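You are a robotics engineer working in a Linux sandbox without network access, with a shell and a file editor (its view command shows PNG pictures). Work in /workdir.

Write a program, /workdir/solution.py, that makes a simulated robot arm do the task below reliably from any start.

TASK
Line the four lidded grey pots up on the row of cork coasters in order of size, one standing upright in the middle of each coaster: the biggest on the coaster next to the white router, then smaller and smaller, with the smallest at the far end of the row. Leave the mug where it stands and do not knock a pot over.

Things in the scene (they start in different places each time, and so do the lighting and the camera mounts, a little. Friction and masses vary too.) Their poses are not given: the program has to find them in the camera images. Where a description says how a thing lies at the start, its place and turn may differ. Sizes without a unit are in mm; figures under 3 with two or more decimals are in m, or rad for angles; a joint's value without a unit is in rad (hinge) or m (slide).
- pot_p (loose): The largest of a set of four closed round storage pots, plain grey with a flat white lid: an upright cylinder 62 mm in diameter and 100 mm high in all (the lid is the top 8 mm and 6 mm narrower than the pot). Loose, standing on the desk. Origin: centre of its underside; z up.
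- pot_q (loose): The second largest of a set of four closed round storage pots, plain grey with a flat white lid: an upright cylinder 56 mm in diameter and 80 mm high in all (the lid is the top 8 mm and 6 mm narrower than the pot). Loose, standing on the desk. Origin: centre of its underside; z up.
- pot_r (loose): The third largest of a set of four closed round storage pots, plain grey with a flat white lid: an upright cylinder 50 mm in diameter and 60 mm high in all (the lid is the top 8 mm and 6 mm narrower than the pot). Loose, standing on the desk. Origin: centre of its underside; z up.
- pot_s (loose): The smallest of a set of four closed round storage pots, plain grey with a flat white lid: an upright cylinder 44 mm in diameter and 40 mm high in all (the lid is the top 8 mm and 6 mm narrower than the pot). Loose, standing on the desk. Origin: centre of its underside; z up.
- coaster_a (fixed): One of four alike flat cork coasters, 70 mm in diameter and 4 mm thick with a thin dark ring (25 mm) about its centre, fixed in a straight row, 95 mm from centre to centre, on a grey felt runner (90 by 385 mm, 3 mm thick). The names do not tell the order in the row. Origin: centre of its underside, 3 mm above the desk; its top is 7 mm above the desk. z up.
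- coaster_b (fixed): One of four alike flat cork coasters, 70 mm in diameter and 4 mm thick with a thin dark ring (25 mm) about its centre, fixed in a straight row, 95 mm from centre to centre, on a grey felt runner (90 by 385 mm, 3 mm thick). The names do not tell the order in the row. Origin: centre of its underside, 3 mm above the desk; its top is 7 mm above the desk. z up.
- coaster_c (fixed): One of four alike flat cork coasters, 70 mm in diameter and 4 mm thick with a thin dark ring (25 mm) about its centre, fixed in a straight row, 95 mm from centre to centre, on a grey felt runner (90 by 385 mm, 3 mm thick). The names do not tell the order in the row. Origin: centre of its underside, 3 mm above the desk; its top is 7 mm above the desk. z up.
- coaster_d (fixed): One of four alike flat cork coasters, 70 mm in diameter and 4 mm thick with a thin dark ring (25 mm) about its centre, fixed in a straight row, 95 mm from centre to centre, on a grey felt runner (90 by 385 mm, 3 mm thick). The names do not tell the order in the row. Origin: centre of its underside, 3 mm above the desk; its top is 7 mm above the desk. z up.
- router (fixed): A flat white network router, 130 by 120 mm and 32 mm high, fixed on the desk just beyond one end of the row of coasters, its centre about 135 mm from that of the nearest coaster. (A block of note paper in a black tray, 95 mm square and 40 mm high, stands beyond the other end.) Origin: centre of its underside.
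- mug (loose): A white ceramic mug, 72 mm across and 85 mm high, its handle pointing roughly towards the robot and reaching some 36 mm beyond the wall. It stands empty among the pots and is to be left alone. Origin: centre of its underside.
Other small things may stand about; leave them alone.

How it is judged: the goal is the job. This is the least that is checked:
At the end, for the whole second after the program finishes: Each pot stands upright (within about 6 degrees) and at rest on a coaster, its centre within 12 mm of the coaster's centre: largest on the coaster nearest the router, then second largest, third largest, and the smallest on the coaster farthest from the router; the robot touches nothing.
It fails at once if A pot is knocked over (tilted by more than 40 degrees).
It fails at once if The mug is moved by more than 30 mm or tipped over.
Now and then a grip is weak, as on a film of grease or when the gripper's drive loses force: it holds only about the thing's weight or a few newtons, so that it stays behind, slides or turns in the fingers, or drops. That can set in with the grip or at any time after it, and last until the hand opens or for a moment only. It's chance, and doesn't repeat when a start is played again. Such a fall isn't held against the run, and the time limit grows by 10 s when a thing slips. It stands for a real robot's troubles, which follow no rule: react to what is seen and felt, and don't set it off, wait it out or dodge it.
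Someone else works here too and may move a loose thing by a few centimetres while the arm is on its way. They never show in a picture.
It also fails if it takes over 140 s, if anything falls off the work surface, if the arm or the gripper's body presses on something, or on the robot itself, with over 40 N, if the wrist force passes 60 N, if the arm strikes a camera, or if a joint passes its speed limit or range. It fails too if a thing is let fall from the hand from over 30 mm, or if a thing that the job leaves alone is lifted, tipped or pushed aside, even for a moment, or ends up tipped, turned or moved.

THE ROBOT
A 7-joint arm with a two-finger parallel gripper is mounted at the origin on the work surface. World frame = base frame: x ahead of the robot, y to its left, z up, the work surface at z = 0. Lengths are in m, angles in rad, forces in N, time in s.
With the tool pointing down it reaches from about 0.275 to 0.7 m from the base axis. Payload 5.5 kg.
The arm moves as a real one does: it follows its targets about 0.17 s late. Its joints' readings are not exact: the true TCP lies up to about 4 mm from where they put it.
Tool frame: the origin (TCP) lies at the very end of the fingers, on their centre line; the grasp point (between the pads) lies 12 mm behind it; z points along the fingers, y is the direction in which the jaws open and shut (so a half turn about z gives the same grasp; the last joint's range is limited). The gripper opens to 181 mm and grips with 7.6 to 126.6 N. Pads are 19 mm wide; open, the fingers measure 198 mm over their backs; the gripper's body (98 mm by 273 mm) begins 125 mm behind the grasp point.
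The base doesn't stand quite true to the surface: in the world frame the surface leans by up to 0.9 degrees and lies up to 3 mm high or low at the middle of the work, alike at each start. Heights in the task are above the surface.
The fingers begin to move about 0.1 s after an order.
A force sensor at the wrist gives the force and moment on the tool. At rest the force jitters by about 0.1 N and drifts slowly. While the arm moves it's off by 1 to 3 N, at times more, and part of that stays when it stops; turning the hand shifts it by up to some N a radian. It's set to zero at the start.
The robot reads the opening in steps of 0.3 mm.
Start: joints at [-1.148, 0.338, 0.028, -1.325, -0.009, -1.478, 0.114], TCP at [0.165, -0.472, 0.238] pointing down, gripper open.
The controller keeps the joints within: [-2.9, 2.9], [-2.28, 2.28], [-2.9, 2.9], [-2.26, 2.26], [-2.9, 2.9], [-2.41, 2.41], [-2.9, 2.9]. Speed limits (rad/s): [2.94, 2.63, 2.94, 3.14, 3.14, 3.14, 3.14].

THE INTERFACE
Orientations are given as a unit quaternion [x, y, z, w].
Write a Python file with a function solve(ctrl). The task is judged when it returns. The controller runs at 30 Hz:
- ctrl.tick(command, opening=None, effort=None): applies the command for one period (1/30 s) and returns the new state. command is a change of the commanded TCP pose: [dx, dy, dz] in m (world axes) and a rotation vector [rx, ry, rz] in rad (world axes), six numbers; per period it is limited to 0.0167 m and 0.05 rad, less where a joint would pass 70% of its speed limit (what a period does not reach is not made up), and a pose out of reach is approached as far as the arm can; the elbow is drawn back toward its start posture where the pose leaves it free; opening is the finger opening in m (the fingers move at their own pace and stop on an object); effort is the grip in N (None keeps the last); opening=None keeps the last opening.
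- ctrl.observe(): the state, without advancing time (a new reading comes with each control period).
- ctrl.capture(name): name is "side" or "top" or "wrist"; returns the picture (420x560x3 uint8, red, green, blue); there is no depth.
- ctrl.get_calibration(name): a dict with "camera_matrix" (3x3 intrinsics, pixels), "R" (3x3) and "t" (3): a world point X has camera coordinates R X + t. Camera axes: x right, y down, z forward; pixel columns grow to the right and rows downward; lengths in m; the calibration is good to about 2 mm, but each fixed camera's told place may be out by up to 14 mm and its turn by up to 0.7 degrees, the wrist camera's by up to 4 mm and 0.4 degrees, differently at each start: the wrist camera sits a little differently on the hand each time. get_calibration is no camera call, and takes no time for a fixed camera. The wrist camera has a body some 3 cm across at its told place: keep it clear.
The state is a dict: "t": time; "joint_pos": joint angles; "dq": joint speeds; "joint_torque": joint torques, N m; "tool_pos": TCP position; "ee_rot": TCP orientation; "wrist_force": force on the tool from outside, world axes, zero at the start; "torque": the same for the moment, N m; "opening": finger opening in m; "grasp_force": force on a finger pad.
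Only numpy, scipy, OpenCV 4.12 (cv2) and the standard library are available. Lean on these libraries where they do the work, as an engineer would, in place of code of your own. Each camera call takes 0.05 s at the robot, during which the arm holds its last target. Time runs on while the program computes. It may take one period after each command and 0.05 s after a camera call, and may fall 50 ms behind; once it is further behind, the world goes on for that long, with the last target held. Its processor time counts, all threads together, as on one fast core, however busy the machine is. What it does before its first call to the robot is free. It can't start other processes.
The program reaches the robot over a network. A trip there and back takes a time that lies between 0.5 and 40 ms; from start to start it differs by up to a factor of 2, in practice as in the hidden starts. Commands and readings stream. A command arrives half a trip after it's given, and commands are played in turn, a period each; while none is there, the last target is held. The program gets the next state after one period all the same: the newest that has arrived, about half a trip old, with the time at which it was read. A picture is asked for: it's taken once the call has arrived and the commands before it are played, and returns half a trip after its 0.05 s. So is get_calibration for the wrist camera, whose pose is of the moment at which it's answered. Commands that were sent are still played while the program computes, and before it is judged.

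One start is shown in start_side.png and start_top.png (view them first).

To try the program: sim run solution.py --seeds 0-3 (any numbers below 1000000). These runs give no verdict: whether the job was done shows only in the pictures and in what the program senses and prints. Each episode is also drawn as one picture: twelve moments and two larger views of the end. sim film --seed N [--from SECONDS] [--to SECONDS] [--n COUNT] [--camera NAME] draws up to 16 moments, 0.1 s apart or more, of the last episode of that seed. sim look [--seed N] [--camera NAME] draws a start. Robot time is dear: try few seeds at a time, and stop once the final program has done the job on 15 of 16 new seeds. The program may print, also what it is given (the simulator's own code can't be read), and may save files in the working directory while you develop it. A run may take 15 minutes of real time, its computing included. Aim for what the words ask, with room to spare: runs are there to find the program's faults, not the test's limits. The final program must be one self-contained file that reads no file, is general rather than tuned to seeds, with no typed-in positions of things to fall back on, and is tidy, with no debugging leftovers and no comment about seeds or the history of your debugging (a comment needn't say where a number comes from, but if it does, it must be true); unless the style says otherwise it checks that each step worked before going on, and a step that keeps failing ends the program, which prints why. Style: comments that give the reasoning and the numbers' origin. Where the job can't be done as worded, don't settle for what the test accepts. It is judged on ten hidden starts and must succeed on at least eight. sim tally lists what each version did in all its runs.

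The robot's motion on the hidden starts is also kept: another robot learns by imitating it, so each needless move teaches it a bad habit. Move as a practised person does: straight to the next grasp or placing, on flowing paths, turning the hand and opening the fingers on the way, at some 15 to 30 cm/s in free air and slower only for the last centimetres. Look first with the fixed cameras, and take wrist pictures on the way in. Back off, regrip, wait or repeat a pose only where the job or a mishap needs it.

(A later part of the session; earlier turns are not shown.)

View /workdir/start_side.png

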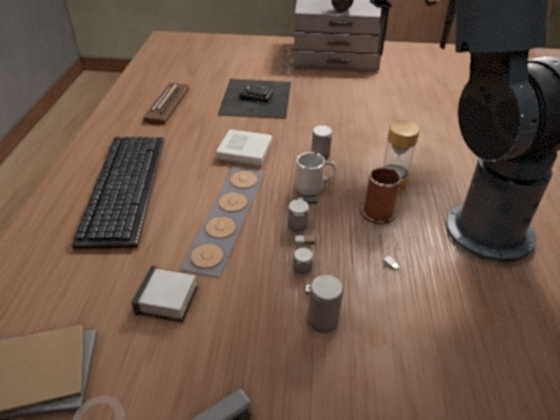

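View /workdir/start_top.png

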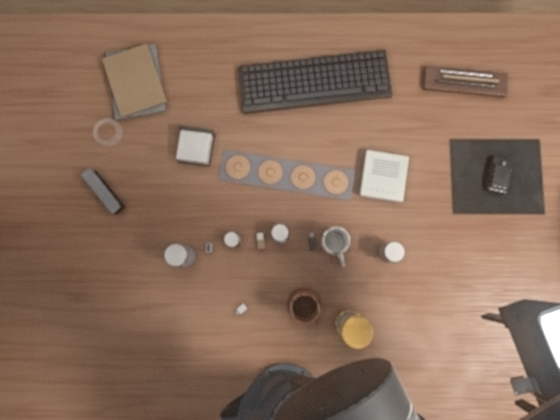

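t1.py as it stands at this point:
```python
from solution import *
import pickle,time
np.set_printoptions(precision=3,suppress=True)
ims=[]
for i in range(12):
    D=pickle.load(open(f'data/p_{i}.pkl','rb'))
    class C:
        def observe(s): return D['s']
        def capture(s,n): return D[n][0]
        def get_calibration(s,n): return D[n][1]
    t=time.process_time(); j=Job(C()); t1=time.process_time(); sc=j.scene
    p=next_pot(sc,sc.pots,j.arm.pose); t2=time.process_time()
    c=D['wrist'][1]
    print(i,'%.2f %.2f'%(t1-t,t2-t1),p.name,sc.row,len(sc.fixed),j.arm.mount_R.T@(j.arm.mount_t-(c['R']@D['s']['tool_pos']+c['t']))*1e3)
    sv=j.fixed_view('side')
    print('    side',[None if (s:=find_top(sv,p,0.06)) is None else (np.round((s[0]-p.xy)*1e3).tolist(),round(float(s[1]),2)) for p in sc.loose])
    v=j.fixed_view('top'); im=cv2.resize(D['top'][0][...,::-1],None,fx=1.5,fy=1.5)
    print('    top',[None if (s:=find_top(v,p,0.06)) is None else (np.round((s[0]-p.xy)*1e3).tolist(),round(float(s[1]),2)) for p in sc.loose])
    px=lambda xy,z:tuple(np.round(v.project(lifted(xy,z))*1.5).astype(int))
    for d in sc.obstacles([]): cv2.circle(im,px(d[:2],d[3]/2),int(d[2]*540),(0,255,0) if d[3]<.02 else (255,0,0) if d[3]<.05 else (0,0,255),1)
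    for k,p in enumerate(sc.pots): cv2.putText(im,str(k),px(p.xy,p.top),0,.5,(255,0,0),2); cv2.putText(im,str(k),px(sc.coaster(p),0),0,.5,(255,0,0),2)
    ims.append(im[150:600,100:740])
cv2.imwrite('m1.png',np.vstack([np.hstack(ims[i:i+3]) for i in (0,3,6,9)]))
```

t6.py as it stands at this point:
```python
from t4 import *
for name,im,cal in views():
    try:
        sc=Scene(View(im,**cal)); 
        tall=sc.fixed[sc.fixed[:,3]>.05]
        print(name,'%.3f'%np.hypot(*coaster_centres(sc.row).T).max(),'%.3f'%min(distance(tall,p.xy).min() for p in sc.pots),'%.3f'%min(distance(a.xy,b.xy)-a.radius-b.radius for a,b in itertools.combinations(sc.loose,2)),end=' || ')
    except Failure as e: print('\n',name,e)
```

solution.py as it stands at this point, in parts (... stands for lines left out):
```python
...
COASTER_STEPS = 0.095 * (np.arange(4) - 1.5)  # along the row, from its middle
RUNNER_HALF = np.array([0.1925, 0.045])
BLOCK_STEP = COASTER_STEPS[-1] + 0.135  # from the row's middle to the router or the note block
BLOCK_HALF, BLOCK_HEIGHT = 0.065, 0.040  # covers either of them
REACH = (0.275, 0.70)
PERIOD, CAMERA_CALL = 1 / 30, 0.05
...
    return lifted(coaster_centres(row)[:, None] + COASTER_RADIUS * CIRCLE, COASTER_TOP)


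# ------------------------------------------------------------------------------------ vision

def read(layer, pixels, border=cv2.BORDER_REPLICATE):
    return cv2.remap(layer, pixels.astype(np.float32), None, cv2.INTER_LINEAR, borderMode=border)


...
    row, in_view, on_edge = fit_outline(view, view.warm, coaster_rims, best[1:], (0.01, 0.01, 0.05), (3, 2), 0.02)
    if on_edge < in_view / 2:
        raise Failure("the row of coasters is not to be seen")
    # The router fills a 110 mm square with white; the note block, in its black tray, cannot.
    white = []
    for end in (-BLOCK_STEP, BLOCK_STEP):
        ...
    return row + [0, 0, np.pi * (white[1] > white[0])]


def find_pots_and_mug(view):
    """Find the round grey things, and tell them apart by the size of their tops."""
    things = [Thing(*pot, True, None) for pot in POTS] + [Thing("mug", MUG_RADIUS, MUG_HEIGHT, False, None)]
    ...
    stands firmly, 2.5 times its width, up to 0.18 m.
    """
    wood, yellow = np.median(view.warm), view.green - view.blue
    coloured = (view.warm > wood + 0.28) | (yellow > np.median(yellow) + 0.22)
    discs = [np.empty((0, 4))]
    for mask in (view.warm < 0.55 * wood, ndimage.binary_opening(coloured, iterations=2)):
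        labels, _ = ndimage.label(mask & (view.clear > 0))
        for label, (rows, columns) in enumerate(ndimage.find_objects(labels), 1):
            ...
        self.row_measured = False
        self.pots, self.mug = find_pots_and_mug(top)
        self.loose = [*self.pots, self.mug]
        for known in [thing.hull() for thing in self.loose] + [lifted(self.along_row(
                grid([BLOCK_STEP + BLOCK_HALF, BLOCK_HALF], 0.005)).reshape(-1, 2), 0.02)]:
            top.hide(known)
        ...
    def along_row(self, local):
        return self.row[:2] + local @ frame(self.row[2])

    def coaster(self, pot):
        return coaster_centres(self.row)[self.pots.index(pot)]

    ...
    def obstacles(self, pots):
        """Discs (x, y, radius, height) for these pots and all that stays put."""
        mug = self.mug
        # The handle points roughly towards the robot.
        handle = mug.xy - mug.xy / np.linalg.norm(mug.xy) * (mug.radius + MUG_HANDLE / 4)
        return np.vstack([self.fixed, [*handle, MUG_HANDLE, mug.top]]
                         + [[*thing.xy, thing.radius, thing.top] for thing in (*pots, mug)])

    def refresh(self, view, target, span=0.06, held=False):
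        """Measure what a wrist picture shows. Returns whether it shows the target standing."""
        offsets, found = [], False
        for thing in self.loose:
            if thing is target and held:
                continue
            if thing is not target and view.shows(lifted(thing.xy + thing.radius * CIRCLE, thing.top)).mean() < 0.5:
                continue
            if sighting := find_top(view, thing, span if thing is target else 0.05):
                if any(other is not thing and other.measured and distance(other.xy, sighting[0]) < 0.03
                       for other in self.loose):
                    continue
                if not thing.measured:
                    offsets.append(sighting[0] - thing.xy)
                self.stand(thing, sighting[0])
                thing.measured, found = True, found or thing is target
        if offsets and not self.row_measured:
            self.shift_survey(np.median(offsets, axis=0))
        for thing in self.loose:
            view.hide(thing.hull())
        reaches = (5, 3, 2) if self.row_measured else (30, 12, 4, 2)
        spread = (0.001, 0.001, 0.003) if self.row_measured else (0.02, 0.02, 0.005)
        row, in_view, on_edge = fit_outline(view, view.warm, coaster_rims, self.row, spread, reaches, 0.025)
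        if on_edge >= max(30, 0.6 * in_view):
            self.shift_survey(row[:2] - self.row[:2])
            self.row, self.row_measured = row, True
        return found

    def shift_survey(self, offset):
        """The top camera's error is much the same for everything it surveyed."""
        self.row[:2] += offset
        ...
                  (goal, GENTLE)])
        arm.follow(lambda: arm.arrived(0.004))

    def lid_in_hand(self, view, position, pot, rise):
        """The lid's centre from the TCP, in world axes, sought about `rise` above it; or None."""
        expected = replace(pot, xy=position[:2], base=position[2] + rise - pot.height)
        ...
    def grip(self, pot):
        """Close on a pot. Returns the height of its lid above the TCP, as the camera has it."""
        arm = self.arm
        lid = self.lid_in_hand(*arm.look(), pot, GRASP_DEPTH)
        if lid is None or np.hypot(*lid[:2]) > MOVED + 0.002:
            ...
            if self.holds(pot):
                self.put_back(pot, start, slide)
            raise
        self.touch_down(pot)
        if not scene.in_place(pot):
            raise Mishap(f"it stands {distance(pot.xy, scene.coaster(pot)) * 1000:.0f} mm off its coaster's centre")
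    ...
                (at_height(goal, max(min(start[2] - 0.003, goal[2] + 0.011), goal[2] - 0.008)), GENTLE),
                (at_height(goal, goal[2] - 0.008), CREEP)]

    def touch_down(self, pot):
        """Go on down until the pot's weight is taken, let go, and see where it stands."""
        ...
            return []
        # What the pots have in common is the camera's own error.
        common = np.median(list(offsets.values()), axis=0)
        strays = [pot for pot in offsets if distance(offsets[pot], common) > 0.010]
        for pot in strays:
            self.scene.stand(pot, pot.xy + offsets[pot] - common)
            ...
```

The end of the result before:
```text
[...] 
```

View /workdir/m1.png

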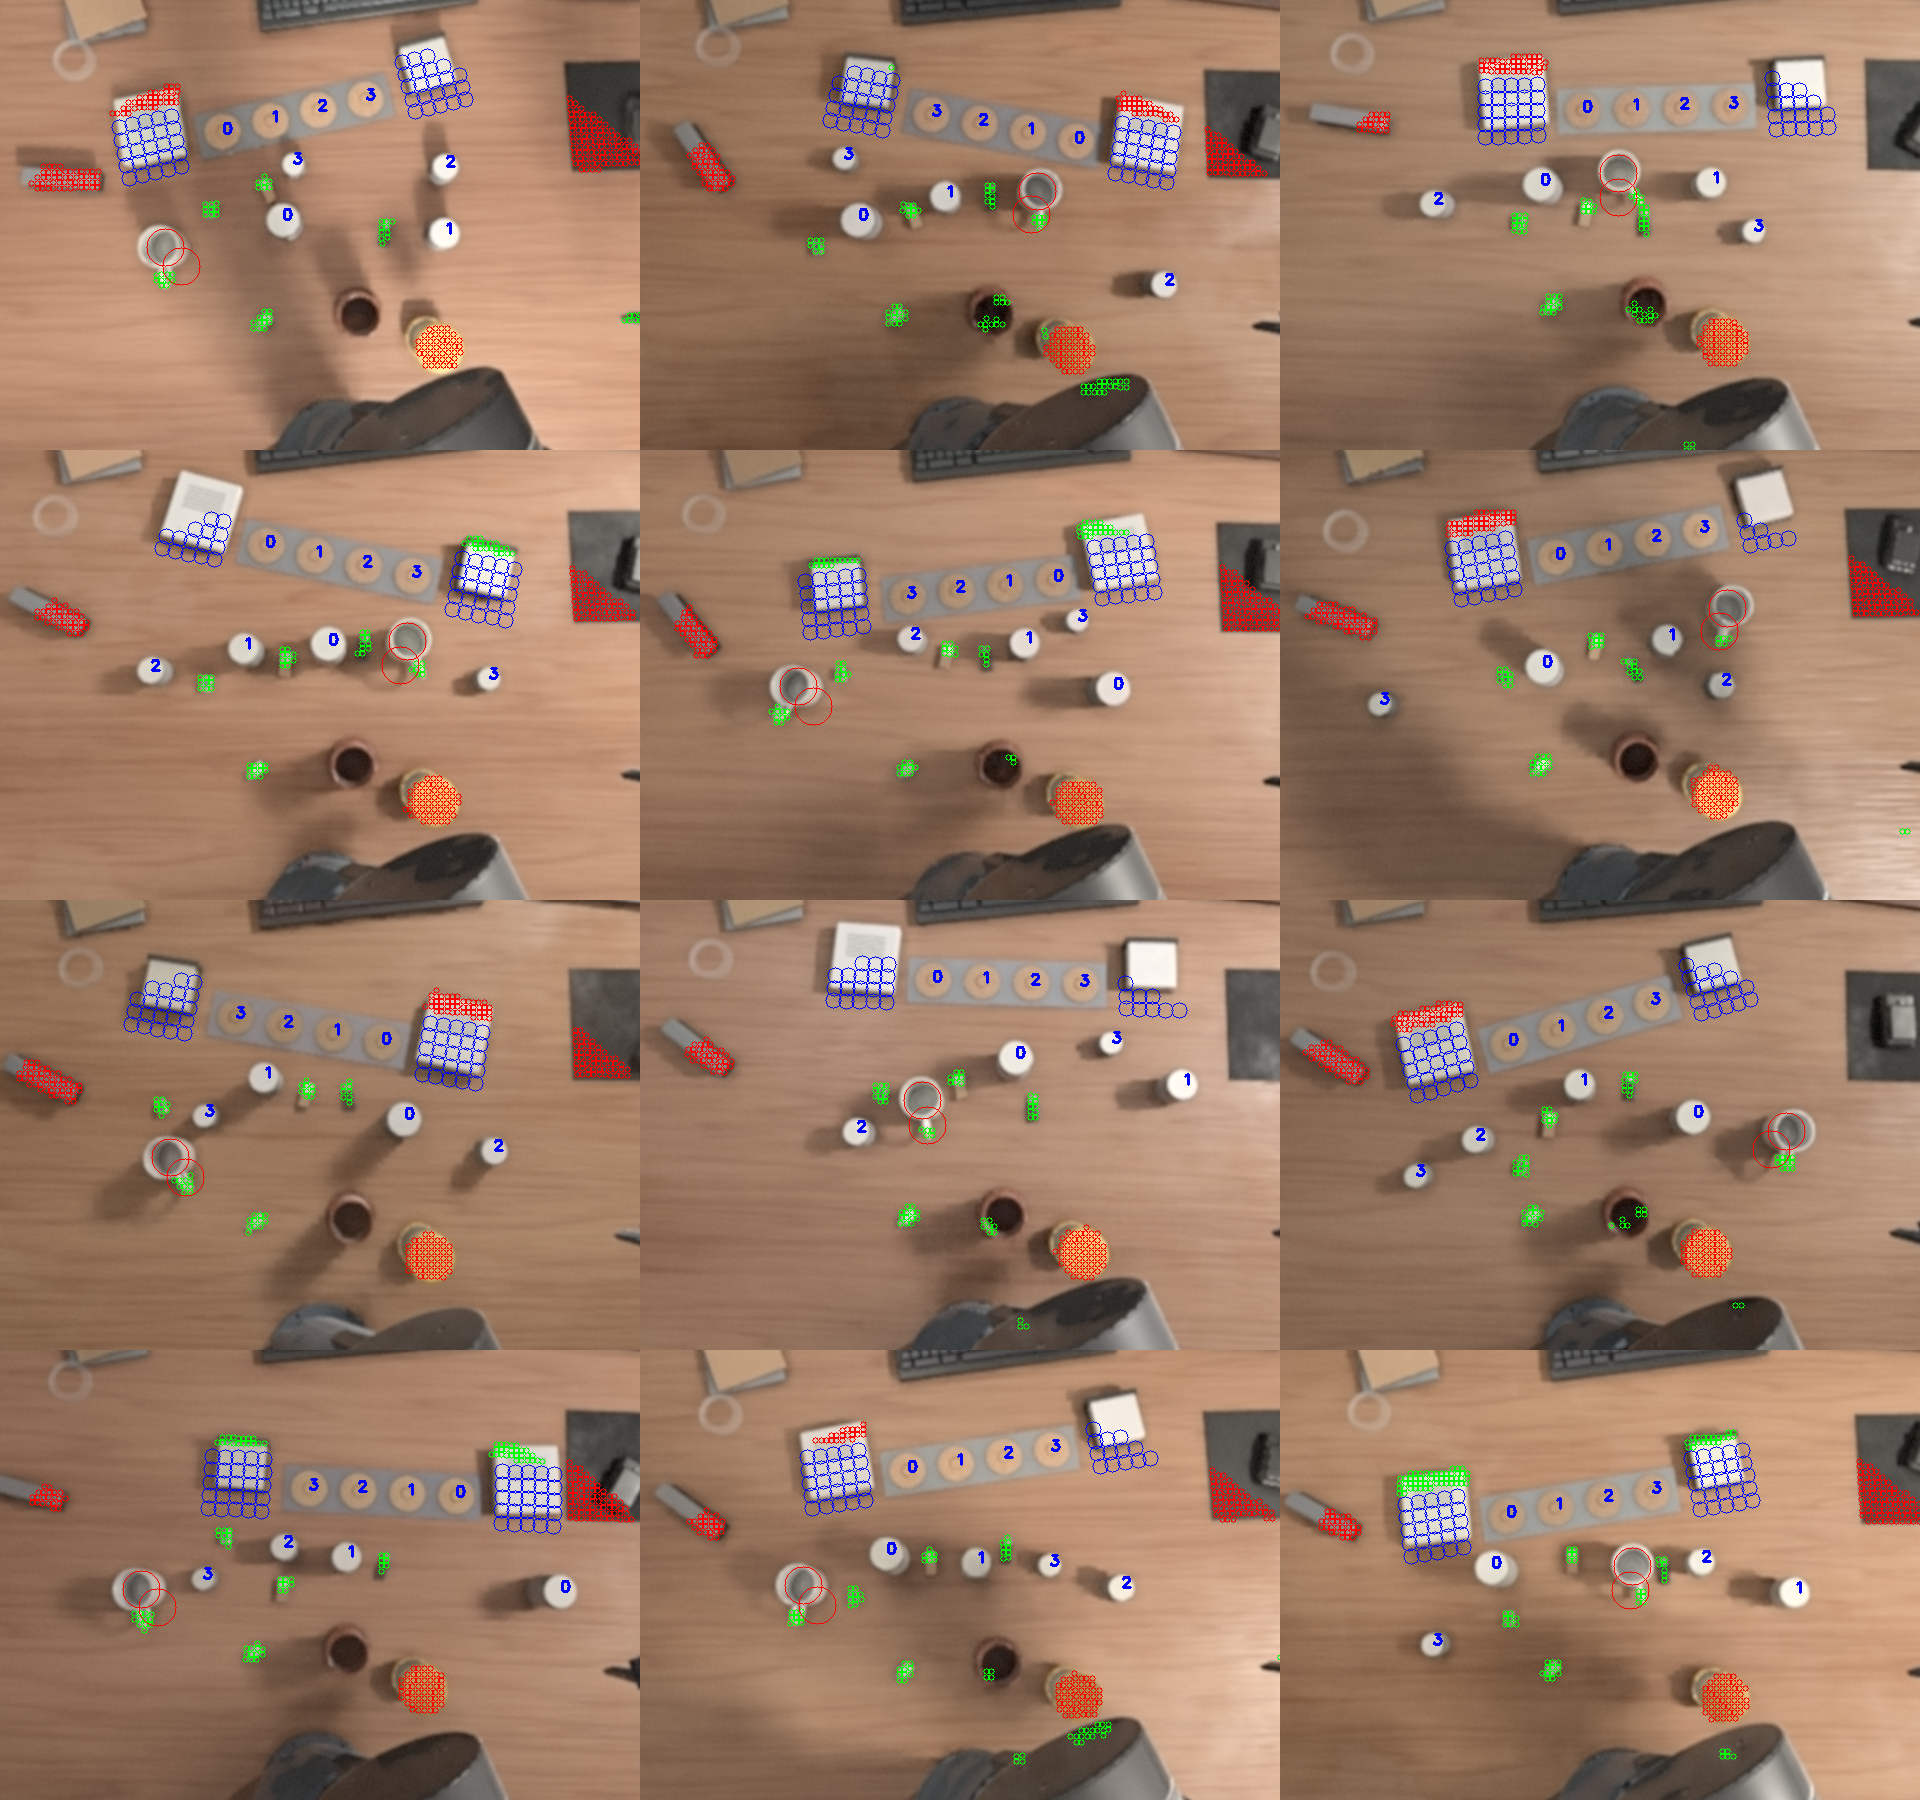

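```bash
cd /workdir; python3 - <<'E'
s=open('solution.py').read()
def rep(a,b):
    global s
    assert s.count(a)==1,a
    s=s.replace(a,b)
rep("BLOCK_HALF, BLOCK_HEIGHT = 0.065, 0.040  # covers either of them","BLOCK_HEIGHT = 0.040  # the higher of the two")
a=s.index("    # The router fills a 110"); b=s.index("def find_pots_and_mug")
s=s[:a]+'''    # The router shows twice as much white as the note block in its black tray.
    white = []
    for face in beyond_ends(row, step):
        light = view.sample(view.blue, face)
        grey = view.sample(view.warm, face) < np.median(warm) / 2
        white.append(np.sum(grey & (light > np.percentile(light, 85) - 0.4)))
    return row + [0, 0, np.pi * (white[1] > white[0])]


'''+s[b:]
rep('''

# ------------------------------------------------------------------------------------ vision
''','''

def beyond_ends(row, step):
    """Two grids that take in the tops of the router and the note block, which stand a little off line."""
    return [lifted(row[:2] + (grid([0.075, 0.11], step) + [end, 0]) @ frame(row[2]), BLOCK_HEIGHT)
            for end in (-BLOCK_STEP, BLOCK_STEP)]


# ------------------------------------------------------------------------------------ vision
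''')
a=s.index("        for known in [thing.hull()"); b=s.index("    def coaster(self")
s=s[:a]+'''        for thing in self.loose:
            top.hide(thing.hull())
        top.hide(lifted(self.row[:2] + box(*np.outer(RUNNER_HALF, [-1, 1])) @ frame(self.row[2]), 0))
        blocks = []
        for face in beyond_ends(self.row, 0.015):
            grey = top.shows(face) & (top.sample(top.warm, face) < np.median(top.warm) / 2)
            blocks.append(lifted(lifted(face[grey, :2], 0.012), BLOCK_HEIGHT))
            top.hide(face.reshape(-1, 3))
        self.fixed = np.vstack([find_clutter(top), *blocks])
        self.fixed = self.fixed[distance(self.fixed, [0, 0]) < REACH[1] + 0.05]

'''+s[b:]
rep('''        # The handle points roughly towards the robot.
        handle = mug.xy - mug.xy / np.linalg.norm(mug.xy) * (mug.radius + MUG_HANDLE / 4)
        return np.vstack([self.fixed, [*handle, MUG_HANDLE, mug.top]]
                         + [[*thing.xy, thing.radius, thing.top] for thing in (*pots, mug)])''',
'''        # The handle points roughly towards the robot: this disc takes it in for 30 degrees either way.
        handle = [mug.xy[0] - mug.radius, mug.xy[1], MUG_HANDLE + 0.008, mug.top]
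        return np.vstack([self.fixed, handle] + [[*thing.xy, thing.radius, thing.top] for thing in (*pots, mug)])''')
rep('''    coloured = (view.warm > wood + 0.28) | (yellow > np.median(yellow) + 0.22)
''','''    coloured = (view.warm > wood + 0.25) | (yellow > np.median(yellow) + 0.22)
    dark = view.red < cv2.blur(view.red, (41, 41)) - 0.7  # more than any shadow
''')
rep("ndimage.binary_opening(coloured, iterations=2)):","ndimage.binary_opening(ndimage.binary_closing(coloured | dark, iterations=2), iterations=3)):")
rep("""    for mask in (view.warm < 0.55 * wood, ndimage.binary_opening(ndimage.binary_closing(coloured | dark, iterations=2), iterations=3)):
""","""    solid = ndimage.binary_opening(ndimage.binary_closing(coloured | dark, iterations=2), iterations=3)
    for mask in (view.warm < 0.55 * wood, solid):
""")
rep("common) > 0.010]","common) > 0.013]")
open('solution.py','w').write(s)
E
python3 t1.py | grep -v '  side\|  top'; python3 t6.py
cat > harness.py <<'E'


# ---- development harness ----
import pickle as _p, time as _time
_solve=solve
class _Rec:
    def __init__(s,c): s.c=c; s.S=[]; s.P=[]; s.cal={}; s.ev=[]
    def observe(s): return s.c.observe()
    def tick(s,cmd,o=None,e=None):
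        cmd,o,e=_tamper(s,cmd,o,e)
        st=s.c.tick(cmd,o,e); s.S.append((st,list(cmd),o)); return st
    def capture(s,n):
        a=s.c.observe(); im=s.c.capture(n); s.P.append((n,im,a,s.c.observe())); return im
    def get_calibration(s,n):
        s.cal[n]=s.c.get_calibration(n); return s.cal[n]
def _tamper(s,cmd,o,e): return cmd,o,e
_R=[None]
def _log(*a): _R[0].ev.append('%.2f '%_R[0].c.observe()['t']+' '.join(str(np.round(x*1e3,1)) if isinstance(x,np.ndarray) else str(x) for x in a))
def _wrap(cls,name,after=None):
    f=getattr(cls,name)
    def g(self,*a,**k):
        if not after: _log(name,*[x.name for x in a if isinstance(x,Thing)])
        r=f(self,*a,**k)
        if after: after(self,r,*a,**k)
        return r
    setattr(cls,name,g)
for _n in ('approach','descend','grip','carry','touch_down','let_go','put_back','search','rise'):
    if hasattr(Job,_n): _wrap(Job,_n)
_wrap(Job,'lid_in_hand',lambda s,r,*a:_log('   lid',r))
_wrap(Job,'strays',lambda s,r:_log('strays',[p.name for p in r],*[p.xy-s.scene.coaster(p) for p in s.scene.pots]))
_wrap(Scene,'refresh',lambda s,r,v,t,**k:_log('   refresh',r,t.xy,'row',s.row,s.row_measured,'mug',s.mug.xy,''.join('01'[x.measured] for x in s.loose)))
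def solve(ctrl):
    r=_R[0]=_Rec(ctrl)
    try: _solve(r)
    finally:
        name='data/r_%s_%d.pkl'%(_TAG,int(abs(r.cal['top']['t'][0])*1e6))
        _p.dump(dict(S=r.S,P=r.P,cal=r.cal,ev=r.ev),open(name,'wb')); print(name)
        for e in r.ev:
            if _VERBOSE or 'strays' in e: print(e)
E
cat > dev.sh <<'E'
#!/bin/bash
# usage: dev.sh tag verbose seeds [extra]
(cat solution.py harness.py; echo "_TAG='$1'; _VERBOSE=$2"; [ -n "$4" ] && cat $4) > dev.py
sim run dev.py --seeds $3
E
chmod +x dev.sh; ./dev.sh a 1 0-1
```

View /workdir/m1.png

```text
0 0.21 0.14 second pot [0.619 0.082 4.928] 389 [-1.277 -3.379 -1.772]
1 0.22 0.10 third pot [ 0.613 -0.07   1.405] 369 [-2.755  0.216 -1.184]
2 0.12 0.07 smallest pot [ 0.623 -0.075  4.767] 271 [ 0.507 -0.803 -3.182]
3 0.15 0.08 smallest pot [ 0.638 -0.027  4.491] 315 [-1.814 -0.002 -2.411]
4 0.14 0.09 largest pot [ 0.578 -0.006  1.696] 426 [ 1.374 -0.553  1.636]
5 0.14 0.09 third pot [ 0.656 -0.044  4.888] 350 [ 3.518  0.425 -0.185]
6 0.14 0.08 third pot [0.598 0.03  1.418] 305 [-0.041  0.342 -4.213]
7 0.12 0.05 second pot [ 0.689 -0.049  4.717] 225 [ 0.012 -1.454 -2.59 ]
8 0.12 0.08 largest pot [0.607 0.038 5.024] 305 [-0.686 -1.804 -2.185]
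9 0.13 0.07 largest pot [ 0.551 -0.11   1.544] 306 [-1.642 -3.489  0.675]
10 0.13 0.07 third pot [ 0.653 -0.02   4.834] 344 [ 0.741  1.168 -2.213]
11 0.13 0.08 second pot [0.538 0.073 4.87 ] 329 [-2.619  1.238 -0.006]
0 0.652 0.163 0.056 || 1 0.641 0.173 0.072 || 2 0.667 0.166 0.070 || 3 0.679 0.145 0.076 || 4 0.613 0.167 0.062 || 5 0.705 0.122 0.068 || 6 0.643 0.182 0.037 || 7 0.716 0.245 0.068 || 8 0.658 0.175 0.078 || 9 0.602 0.135 0.054 || 10 0.689 0.163 0.086 || 11 0.565 0.184 0.065 || tops/100.png 0.647 0.174 0.040 || tops/101.png 0.698 0.114 0.055 || tops/102.png 0.623 0.142 0.056 || tops/103.png 0.705 0.161 0.061 || tops/104.png 0.691 0.141 0.037 || tops/105.png 0.686 0.140 0.047 || tops/106.png 0.620 0.168 0.031 || tops/107.png 0.628 0.210 0.041 || tops/108.png 0.667 0.198 0.058 || tops/109.png 0.658 0.181 0.032 || tops/110.png 0.671 0.247 0.030 || tops/111.png 0.540 0.159 0.045 || tops/112.png 0.597 0.169 0.032 || tops/113.png 0.638 0.167 0.061 || tops/114.png 0.692 0.147 0.033 || tops/115.png 0.714 0.152 0.051 || tops/116.png 0.665 0.165 0.050 || tops/117.png 0.646 0.237 0.036 || tops/118.png 0.692 0.181 0.077 || tops/119.png 0.686 0.193 0.097 || tops/120.png 0.587 0.116 0.067 || tops/121.png 0.610 0.174 0.047 || tops/122.png 0.713 0.214 0.066 || tops/123.png 0.662 0.173 0.061 || tops/124.png 0.674 0.165 0.079 || tops/125.png 0.610 0.170 0.034 || tops/126.png 0.701 0.173 0.058 || tops/127.png 0.680 0.263 0.034 || tops/128.png 0.644 0.159 0.063 || tops/129.png 0.653 0.167 0.077 || tops/130.png 0.625 0.184 0.033 || tops/131.png 0.679 0.164 0.050 || tops/132.png 0.558 0.216 0.040 || tops/133.png 0.641 0.067 0.091 || tops/134.png 0.710 0.149 0.040 || tops/135.png 0.591 0.189 0.031 || tops/136.png 0.574 0.184 0.041 || tops/137.png 0.695 0.180 0.057 || tops/138.png 0.695 0.073 0.029 || tops/139.png 0.696 0.176 0.050 || tops/140.png 0.692 0.194 0.059 || tops/141.png 0.609 0.216 0.047 || tops/142.png 0.702 0.069 0.101 || tops/143.png 0.689 0.135 0.066 || tops/144.png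 0.650 0.192 0.073 || tops/145.png 0.632 0.145 0.086 || tops/146.png 0.600 0.198 0.035 || tops/147.png 0.650 0.143 0.032 || tops/148.png 0.642 0.181 0.034 || tops/149.png 0.648 0.156 0.041 || tops/150.png 0.691 0.178 0.035 || tops/151.png 0.670 0.159 0.052 || tops/152.png 0.656 0.168 0.037 || tops/153.png 0.635 0.194 0.061 || tops/154.png 0.706 0.174 0.038 || tops/155.png 0.621 0.173 0.068 || tops/156.png 0.671 0.120 0.046 || tops/157.png 0.675 0.164 0.038 || tops/158.png 0.578 0.185 0.032 || tops/159.png 0.671 0.107 0.071 || seed 0: ran (27.58 s, 0.36 s of it while the program computed)
  peaks (forces smoothed over 0.04 s; joint_speed as a share of its limit): {'wrist_N': 54.18, 'joint_speed': 0.28}
  printed:
    3.3 s, smallest pot: the hand bumped into something
    9.4 s, largest pot: the hand bumped into something
    15.7 s, third pot: the hand bumped into something
    22.7 s, second pot: the hand bumped into something
    All four pots stand on their coasters.
    data/r_a_8444.pkl
    0.33 approach smallest pot
    1.57    refresh True [ 406.3 -296.2] row [ 634.6  -28.9 4491.4] False mug [ 474.7 -149.9] 00010
    1.57 descend smallest pot
    2.19    refresh True [ 406.1 -296.8] row [ 634.6  -28.9 4491.4] False mug [ 474.7 -149.9] 00010
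    2.62 grip smallest pot
    2.67    lid [-0.2  0.6 19.7]
    2.94 carry smallest pot
    3.01 put_back smallest pot
    3.01 touch_down smallest pot
    3.04 let_go smallest pot
    3.29    refresh True [ 404.7 -297.2] row [ 634.6  -28.9 4491.4] False mug [ 474.7 -149.9] 00010
    3.29 approach smallest pot
    3.29 descend smallest pot
    3.33 grip smallest pot
    3.38    lid [ 0.9  0.9 23.3]
    3.65 carry smallest pot
    4.17    lid [-0.5  1.2 22.9]
    4.17    refresh False [ 403.1 -295.7] row [ 634.6  -28.9 4491.4] False mug [ 474.7 -149.9] 00010
    4.92    lid [-1.   1.6 21.6]
    4.92    refresh False [ 527.2 -219.2] row [ 634.6  -28.9 4491.4] False mug [ 474.7 -149.9] 00010
    5.23    lid [-1.1  1.4 22. ]
    5.23    refresh False [ 584.1 -182.5] row [ 634.6  -28.9 4491.4] False mug [ 474.7 -149.9] 00010
    5.53 touch_down smallest pot
    5.90 let_go smallest pot
    6.16    refresh True [ 606.4 -168.4] row [ 634.6  -28.9 4491.4] False mug [ 474.7 -149.9] 00010
    6.21 approach largest pot
    7.76    refresh True [464.5  -6.2] row [ 633.2  -25.2 4501.9] True mug [ 474.8 -147.8] 10011
    7.76 descend largest pot
    8.24    refresh True [464.3  -6.1] row [ 633.2  -25.2 4501.9] True mug [ 474.6 -147.5] 10011
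    8.74 grip largest pot
    8.79    lid [-0.6  1.7 16.9]
    9.06 carry largest pot
    9.12 put_back largest pot
    9.12 touch_down largest pot
    9.16 let_go largest pot
    9.41    refresh True [464.3  -6.7] row [ 633.2  -25.2 4501.9] True mug [ 474.  -147.2] 10011
    9.41 approach largest pot
    9.41 descend largest pot
    9.44 grip largest pot
    9.50    lid [ 0.1  2.1 19.3]
    9.77 carry largest pot
    10.28    lid [-0.9  1.9 18.4]
    10.28    refresh False [462.9  -6.8] row [ 633.2  -25.2 4501.9] True mug [ 474.2 -147.4] 10011
    11.00    lid [-1.2  1.9 18.3]
    11.00    refresh False [581.5  62.1] row [ 634.   -25.9 4505.6] True mug [ 474.2 -147.4] 10011
    11.35    lid [-1.2  1.9 18.3]
    11.35    refresh False [646.2 100.7] row [ 635.   -25.1 4506.5] True mug [ 474.2 -147.4] 10011
    11.72 touch_down largest pot
    12.02 let_go largest pot
    12.27    refresh True [666.1 112.4] row [ 635.2  -25.3 4507.8] True mug [ 474.2 -147.4] 10011
    12.27 approach third pot
    14.06    refresh True [423.8 307.7] row [ 635.2  -25.3 4507.8] True mug [ 474.2 -147.4] 11111
    14.06 descend third pot
    14.57    refresh True [423.  308.1] row [ 635.2  -25.3 4507.8] True mug [ 474.2 -147.4] 11111
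    15.04 grip third pot
    15.09    lid [-1.5  3.3 11.6]
    15.36 carry third pot
    15.46 put_back third pot
    15.46 touch_down third pot
    15.49 let_go third pot
    15.74    refresh True [423.4 307.1] row [ 635.2  -25.3 4507.8] True mug [ 474.2 -147.4] 11111
    15.74 approach third pot
    15.74 descend third pot
    15.78 grip third pot
    15.83    lid [-1.   3.4 14.5]
    16.10 carry third pot
    16.62    lid [-1.7  3.3 12.2]
    16.62    refresh False [421.4 304.8] row [ 635.2  -25.3 4507.8] True mug [ 474.2 -147.4] 11111
    18.20    lid [-1.9  3.5 11.3]
    18.20    refresh False [579.8   9.4] row [ 633.8  -25.6 4507.2] True mug [ 476.  -148.2] 11111
    18.55    lid [-2.   3.6 11.4]
    18.55    refresh False [616.5 -54.4] row [ 633.7  -26.7 4506.5] True mug [ 476.  -148.2] 11111
    18.92 touch_down third pot
    19.05 let_go third pot
    19.30    refresh True [627.1 -73.8] row [ 633.2  -27.2 4507.2] True mug [ 476.  -148.2] 11111
    19.30 approach second pot
    20.99    refresh True [459.7 141.7] row [ 633.1  -25.  4506.2] True mug [ 476.  -148.2] 11111
    20.99 descend second pot
    21.51    refresh True [459.4 141.8] row [ 633.1  -25.  4506.2] True mug [ 476.  -148.2] 11111
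    21.98 grip second pot
    22.02    lid [-0.7  2.  15.7]
    22.29 carry second pot
    22.39 put_back second pot
    22.39 touch_down second pot
    22.43 let_go second pot
    22.68    refresh True [459.8 141.1] row [ 633.1  -25.  4506.2] True mug [ 476.  -148.2] 11111
    22.68 approach second pot
    22.68 descend second pot
    22.71 grip second pot
    22.76    lid [-0.5  2.3 18.2]
    23.02 carry second pot
    23.55    lid [-1.1  2.2 18.2]
    23.55    refresh False [458.6 140.3] row [ 633.1  -25.  4506.2] True mug [ 476.  -148.2] 11111
    24.23    lid [-1.2  2.1 18.2]
    24.23    refresh False [567.3  71.6] row [ 633.9  -25.  4507. ] True mug [ 476.  -148.2] 11111
    24.58    lid [-1.3  2.1 18.1]
    24.58    refresh False [629.5  30.9] row [ 634.3  -26.1 4504.6] True mug [ 476.  -148.2] 11111
    24.92 touch_down second pot
    25.15 let_go second pot
    25.40    refresh True [646.1  19.4] row [ 634.3  -26.1 4504.6] True mug [ 476.  -148.2] 11111
    25.40 rise
    26.19 strays [] [ 0.7 -0.6] [ 2. -1.] [ 3.5 -0. ] [ 2.7 -2. ]
seed 1: ran (29.9 s, 0.24 s of it while the program computed)
  peaks (forces smoothed over 0.04 s; joint_speed as a share of its limit): {'wrist_N': 54.17, 'joint_speed': 0.36}
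  printed:
    3.7 s, second pot: the hand bumped into something
    10.1 s, smallest pot: the hand bumped into something
    25.0 s, largest pot: the hand bumped into something
    All four pots stand on their coasters.
    data/r_a_19080.pkl
    0.29 approach second pot
    1.98    refresh True [ 395.  -204.2] row [ 631.6   62.3 4926.8] False mug [382.4 295.4] 01100
    1.98 descend second pot
    2.56    refresh True [ 395.3 -204.5] row [ 631.6   62.3 4926.8] False mug [382.4 295.4] 01100
    3.06 grip second pot
    3.11    lid [-0.   2.7 20.3]
    3.38 carry second pot
    3.44 put_back second pot
    3.44 touch_down second pot
    3.48 let_go second pot
    3.73    refresh True [ 394. -205.] row [ 631.6   62.3 4926.8] False mug [382.4 295.4] 01100
    3.73 approach second pot
    3.73 descend second pot
    3.77 grip second pot
    3.82    lid [ 1.1  0.8 23.2]
    4.08 carry second pot
    4.60    lid [-0.6  1.8 21.2]
    4.60    refresh False [ 392.3 -203.8] row [ 631.6   62.3 4926.8] False mug [382.4 295.4] 01100
    5.92    lid [-1.2  1.8 21.1]
    5.92    refresh False [565.3  28.8] row [ 631.6   62.3 4926.8] False mug [382.4 295.4] 01100
    6.28    lid [-1.1  1.7 20.7]
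    6.28    refresh False [609.8  89. ] row [ 635.    65.7 4921.8] True mug [385.8 298.8] 01110
    6.61 touch_down second pot
    7.14 let_go second pot
    7.39    refresh True [629.7 108.7] row [ 635.3   65.5 4923.1] True mug [386.  298.6] 01110
    7.39 approach smallest pot
    7.97    refresh True [533.7  65.9] row [ 635.3   65.5 4923.1] True mug [386.  298.6] 01110
    7.97 descend smallest pot
    8.99    refresh True [532.6  66.2] row [ 635.3   65.5 4923.1] True mug [386.  298.6] 01110
    9.43 grip smallest pot
    9.48    lid [-3.5  1.4 12.1]
    9.75 carry smallest pot
    9.82 put_back smallest pot
    9.82 touch_down smallest pot
    9.85 let_go smallest pot
    10.10    refresh True [531.8  65.5] row [ 635.3   65.5 4923.1] True mug [386.  298.6] 01110
    10.10 approach smallest pot
    10.10 descend smallest pot
    10.13 grip smallest pot
    10.18    lid [-0.6  1.7 17.5]
    10.45 carry smallest pot
    10.97    lid [-2.7  1.3 16.3]
    10.97    refresh False [529.7  64.3] row [ 635.3   65.5 4923.1] True mug [386.  298.6] 01110
    11.56    lid [-3.1  1.4 15.3]
    11.56    refresh False [604.7  -8.9] row [ 634.4   64.6 4923.8] True mug [385.1 297.7] 01110
    11.91    lid [-3.5  1.6 14.3]
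    11.91    refresh False [654.9 -61. ] row [ 634.7   63.6 4923.6] True mug [385.5 296.8] 01110
    12.18 touch_down smallest pot
    12.51 let_go smallest pot
    12.76    refresh True [670.4 -75.6] row [ 634.7   63.6 4923.6] True mug [385.5 296.8] 01110
    12.76 approach third pot
    14.07    refresh True [ 517.5 -215.1] row [ 632.3   62.8 4922.7] True mug [383.  295.9] 01110
    14.07 descend third pot
    14.60    refresh True [ 517.4 -215.7] row [ 631.6   62.4 4921.7] True mug [382.3 295.5] 01110
    15.07 grip third pot
    15.12    lid [-2.1  1.5 15.2]
    15.38 carry third pot
    15.93    lid [-2.8  1.5 17.3]
    15.93    refresh False [ 513.6 -213.8] row [ 631.6   62.4 4921.7] True mug [382.3 295.5] 01110
    16.75    lid [-2.3  1.3 18.6]
    16.75    refresh False [598.9 -65.6] row [ 633.8   63.9 4923.3] True mug [384.6 297. ] 01110
    17.11    lid [-2.   1.1 19.5]
    17.11    refresh False [6.36e+02 5.00e-01] row [ 635.2   65.9 4924.3] True mug [385.9 299. ] 01110
    17.48 touch_down third pot
    17.71 let_go third pot
    17.96    refresh True [648.7  17.6] row [ 634.5   64.6 4925.1] True mug [385.2 297.7] 01110
    17.96 approach smallest pot
    18.54    refresh True [671.3 -74.6] row [ 634.3   64.6 4926.1] True mug [385.1 297.7] 01110
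    18.54 descend smallest pot
    19.12    refresh True [670.7 -75.3] row [ 633.9   63.7 4926. ] True mug [384.6 296.9] 01110
    19.62 grip smallest pot
    19.68    lid [-2.4  2.5 14.2]
    19.95 carry smallest pot
    20.53    lid [-2.7  1.6 17.8]
    20.53    refresh False [665.5 -76.7] row [ 633.9   63.7 4926. ] True mug [384.6 296.9] 01110
    20.58    lid [-3.   1.7 17.2]
    20.58    refresh False [667.2 -76.4] row [ 633.9   63.7 4926. ] True mug [384.6 296.9] 01110
    20.63    lid [-3.   1.7 17.2]
    20.63    refresh False [668.4 -76.1] row [ 634.1   63.4 4925.5] True mug [384.9 296.6] 01110
    21.03 touch_down smallest pot
    21.20 let_go smallest pot
    21.46    refresh True [666.4 -73.8] row [ 634.1   63.4 4925.5] True mug [384.9 296.6] 01110
    21.46 approach largest pot
    23.27    refresh True [423.3  81.8] row [ 632.2   65.5 4924.1] True mug [383.  298.6] 11110
    23.27 descend largest pot
    23.79    refresh True [423.3  81.9] row [ 632.    65.6 4923.1] True mug [382.7 298.7] 11110
    24.26 grip largest pot
    24.31    lid [-1.5  1.6 14.3]
    24.57 carry largest pot
    24.68 put_back largest pot
    24.68 touch_down largest pot
    24.71 let_go largest pot
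    24.96    refresh True [423.5  81.3] row [ 631.4   64.1 4924.5] True mug [382.2 297.2] 11110
    24.96 approach largest pot
    24.96 descend largest pot
    24.99 grip largest pot
    25.05    lid [-1.   1.9 17.8]
    25.32 carry largest pot
    25.83    lid [-1.6  1.1 17.8]
    25.83    refresh False [422.2  81.1] row [ 631.4   64.  4924.5] True mug [382.2 297.1] 11110
    26.48    lid [-2.   1.  17.7]
    26.48    refresh False [521.4 149.7] row [ 633.6   65.6 4923.2] True mug [384.3 298.8] 11110
    26.83    lid [-2.1  1.1 17.4]
    26.83    refresh False [584.3 192.7] row [ 633.6   65.6 4923.2] True mug [384.3 298.8] 11110
    27.20 touch_down largest pot
    27.47 let_go largest pot
    27.73    refresh True [607.2 203.7] row [ 635.1   66.8 4925.2] True mug [385.9 299.9] 11110
    27.73 rise
    28.54 strays [] [ 2.2 -2.4] [ 4.9 -1.9] [3.3 0.5] [ 1.2 -1.3]
seed 0 drawn, picture: /workdir/pics/film_16_0.png
seed 1 drawn, picture: /workdir/pics/film_16_1.png
2 run
```

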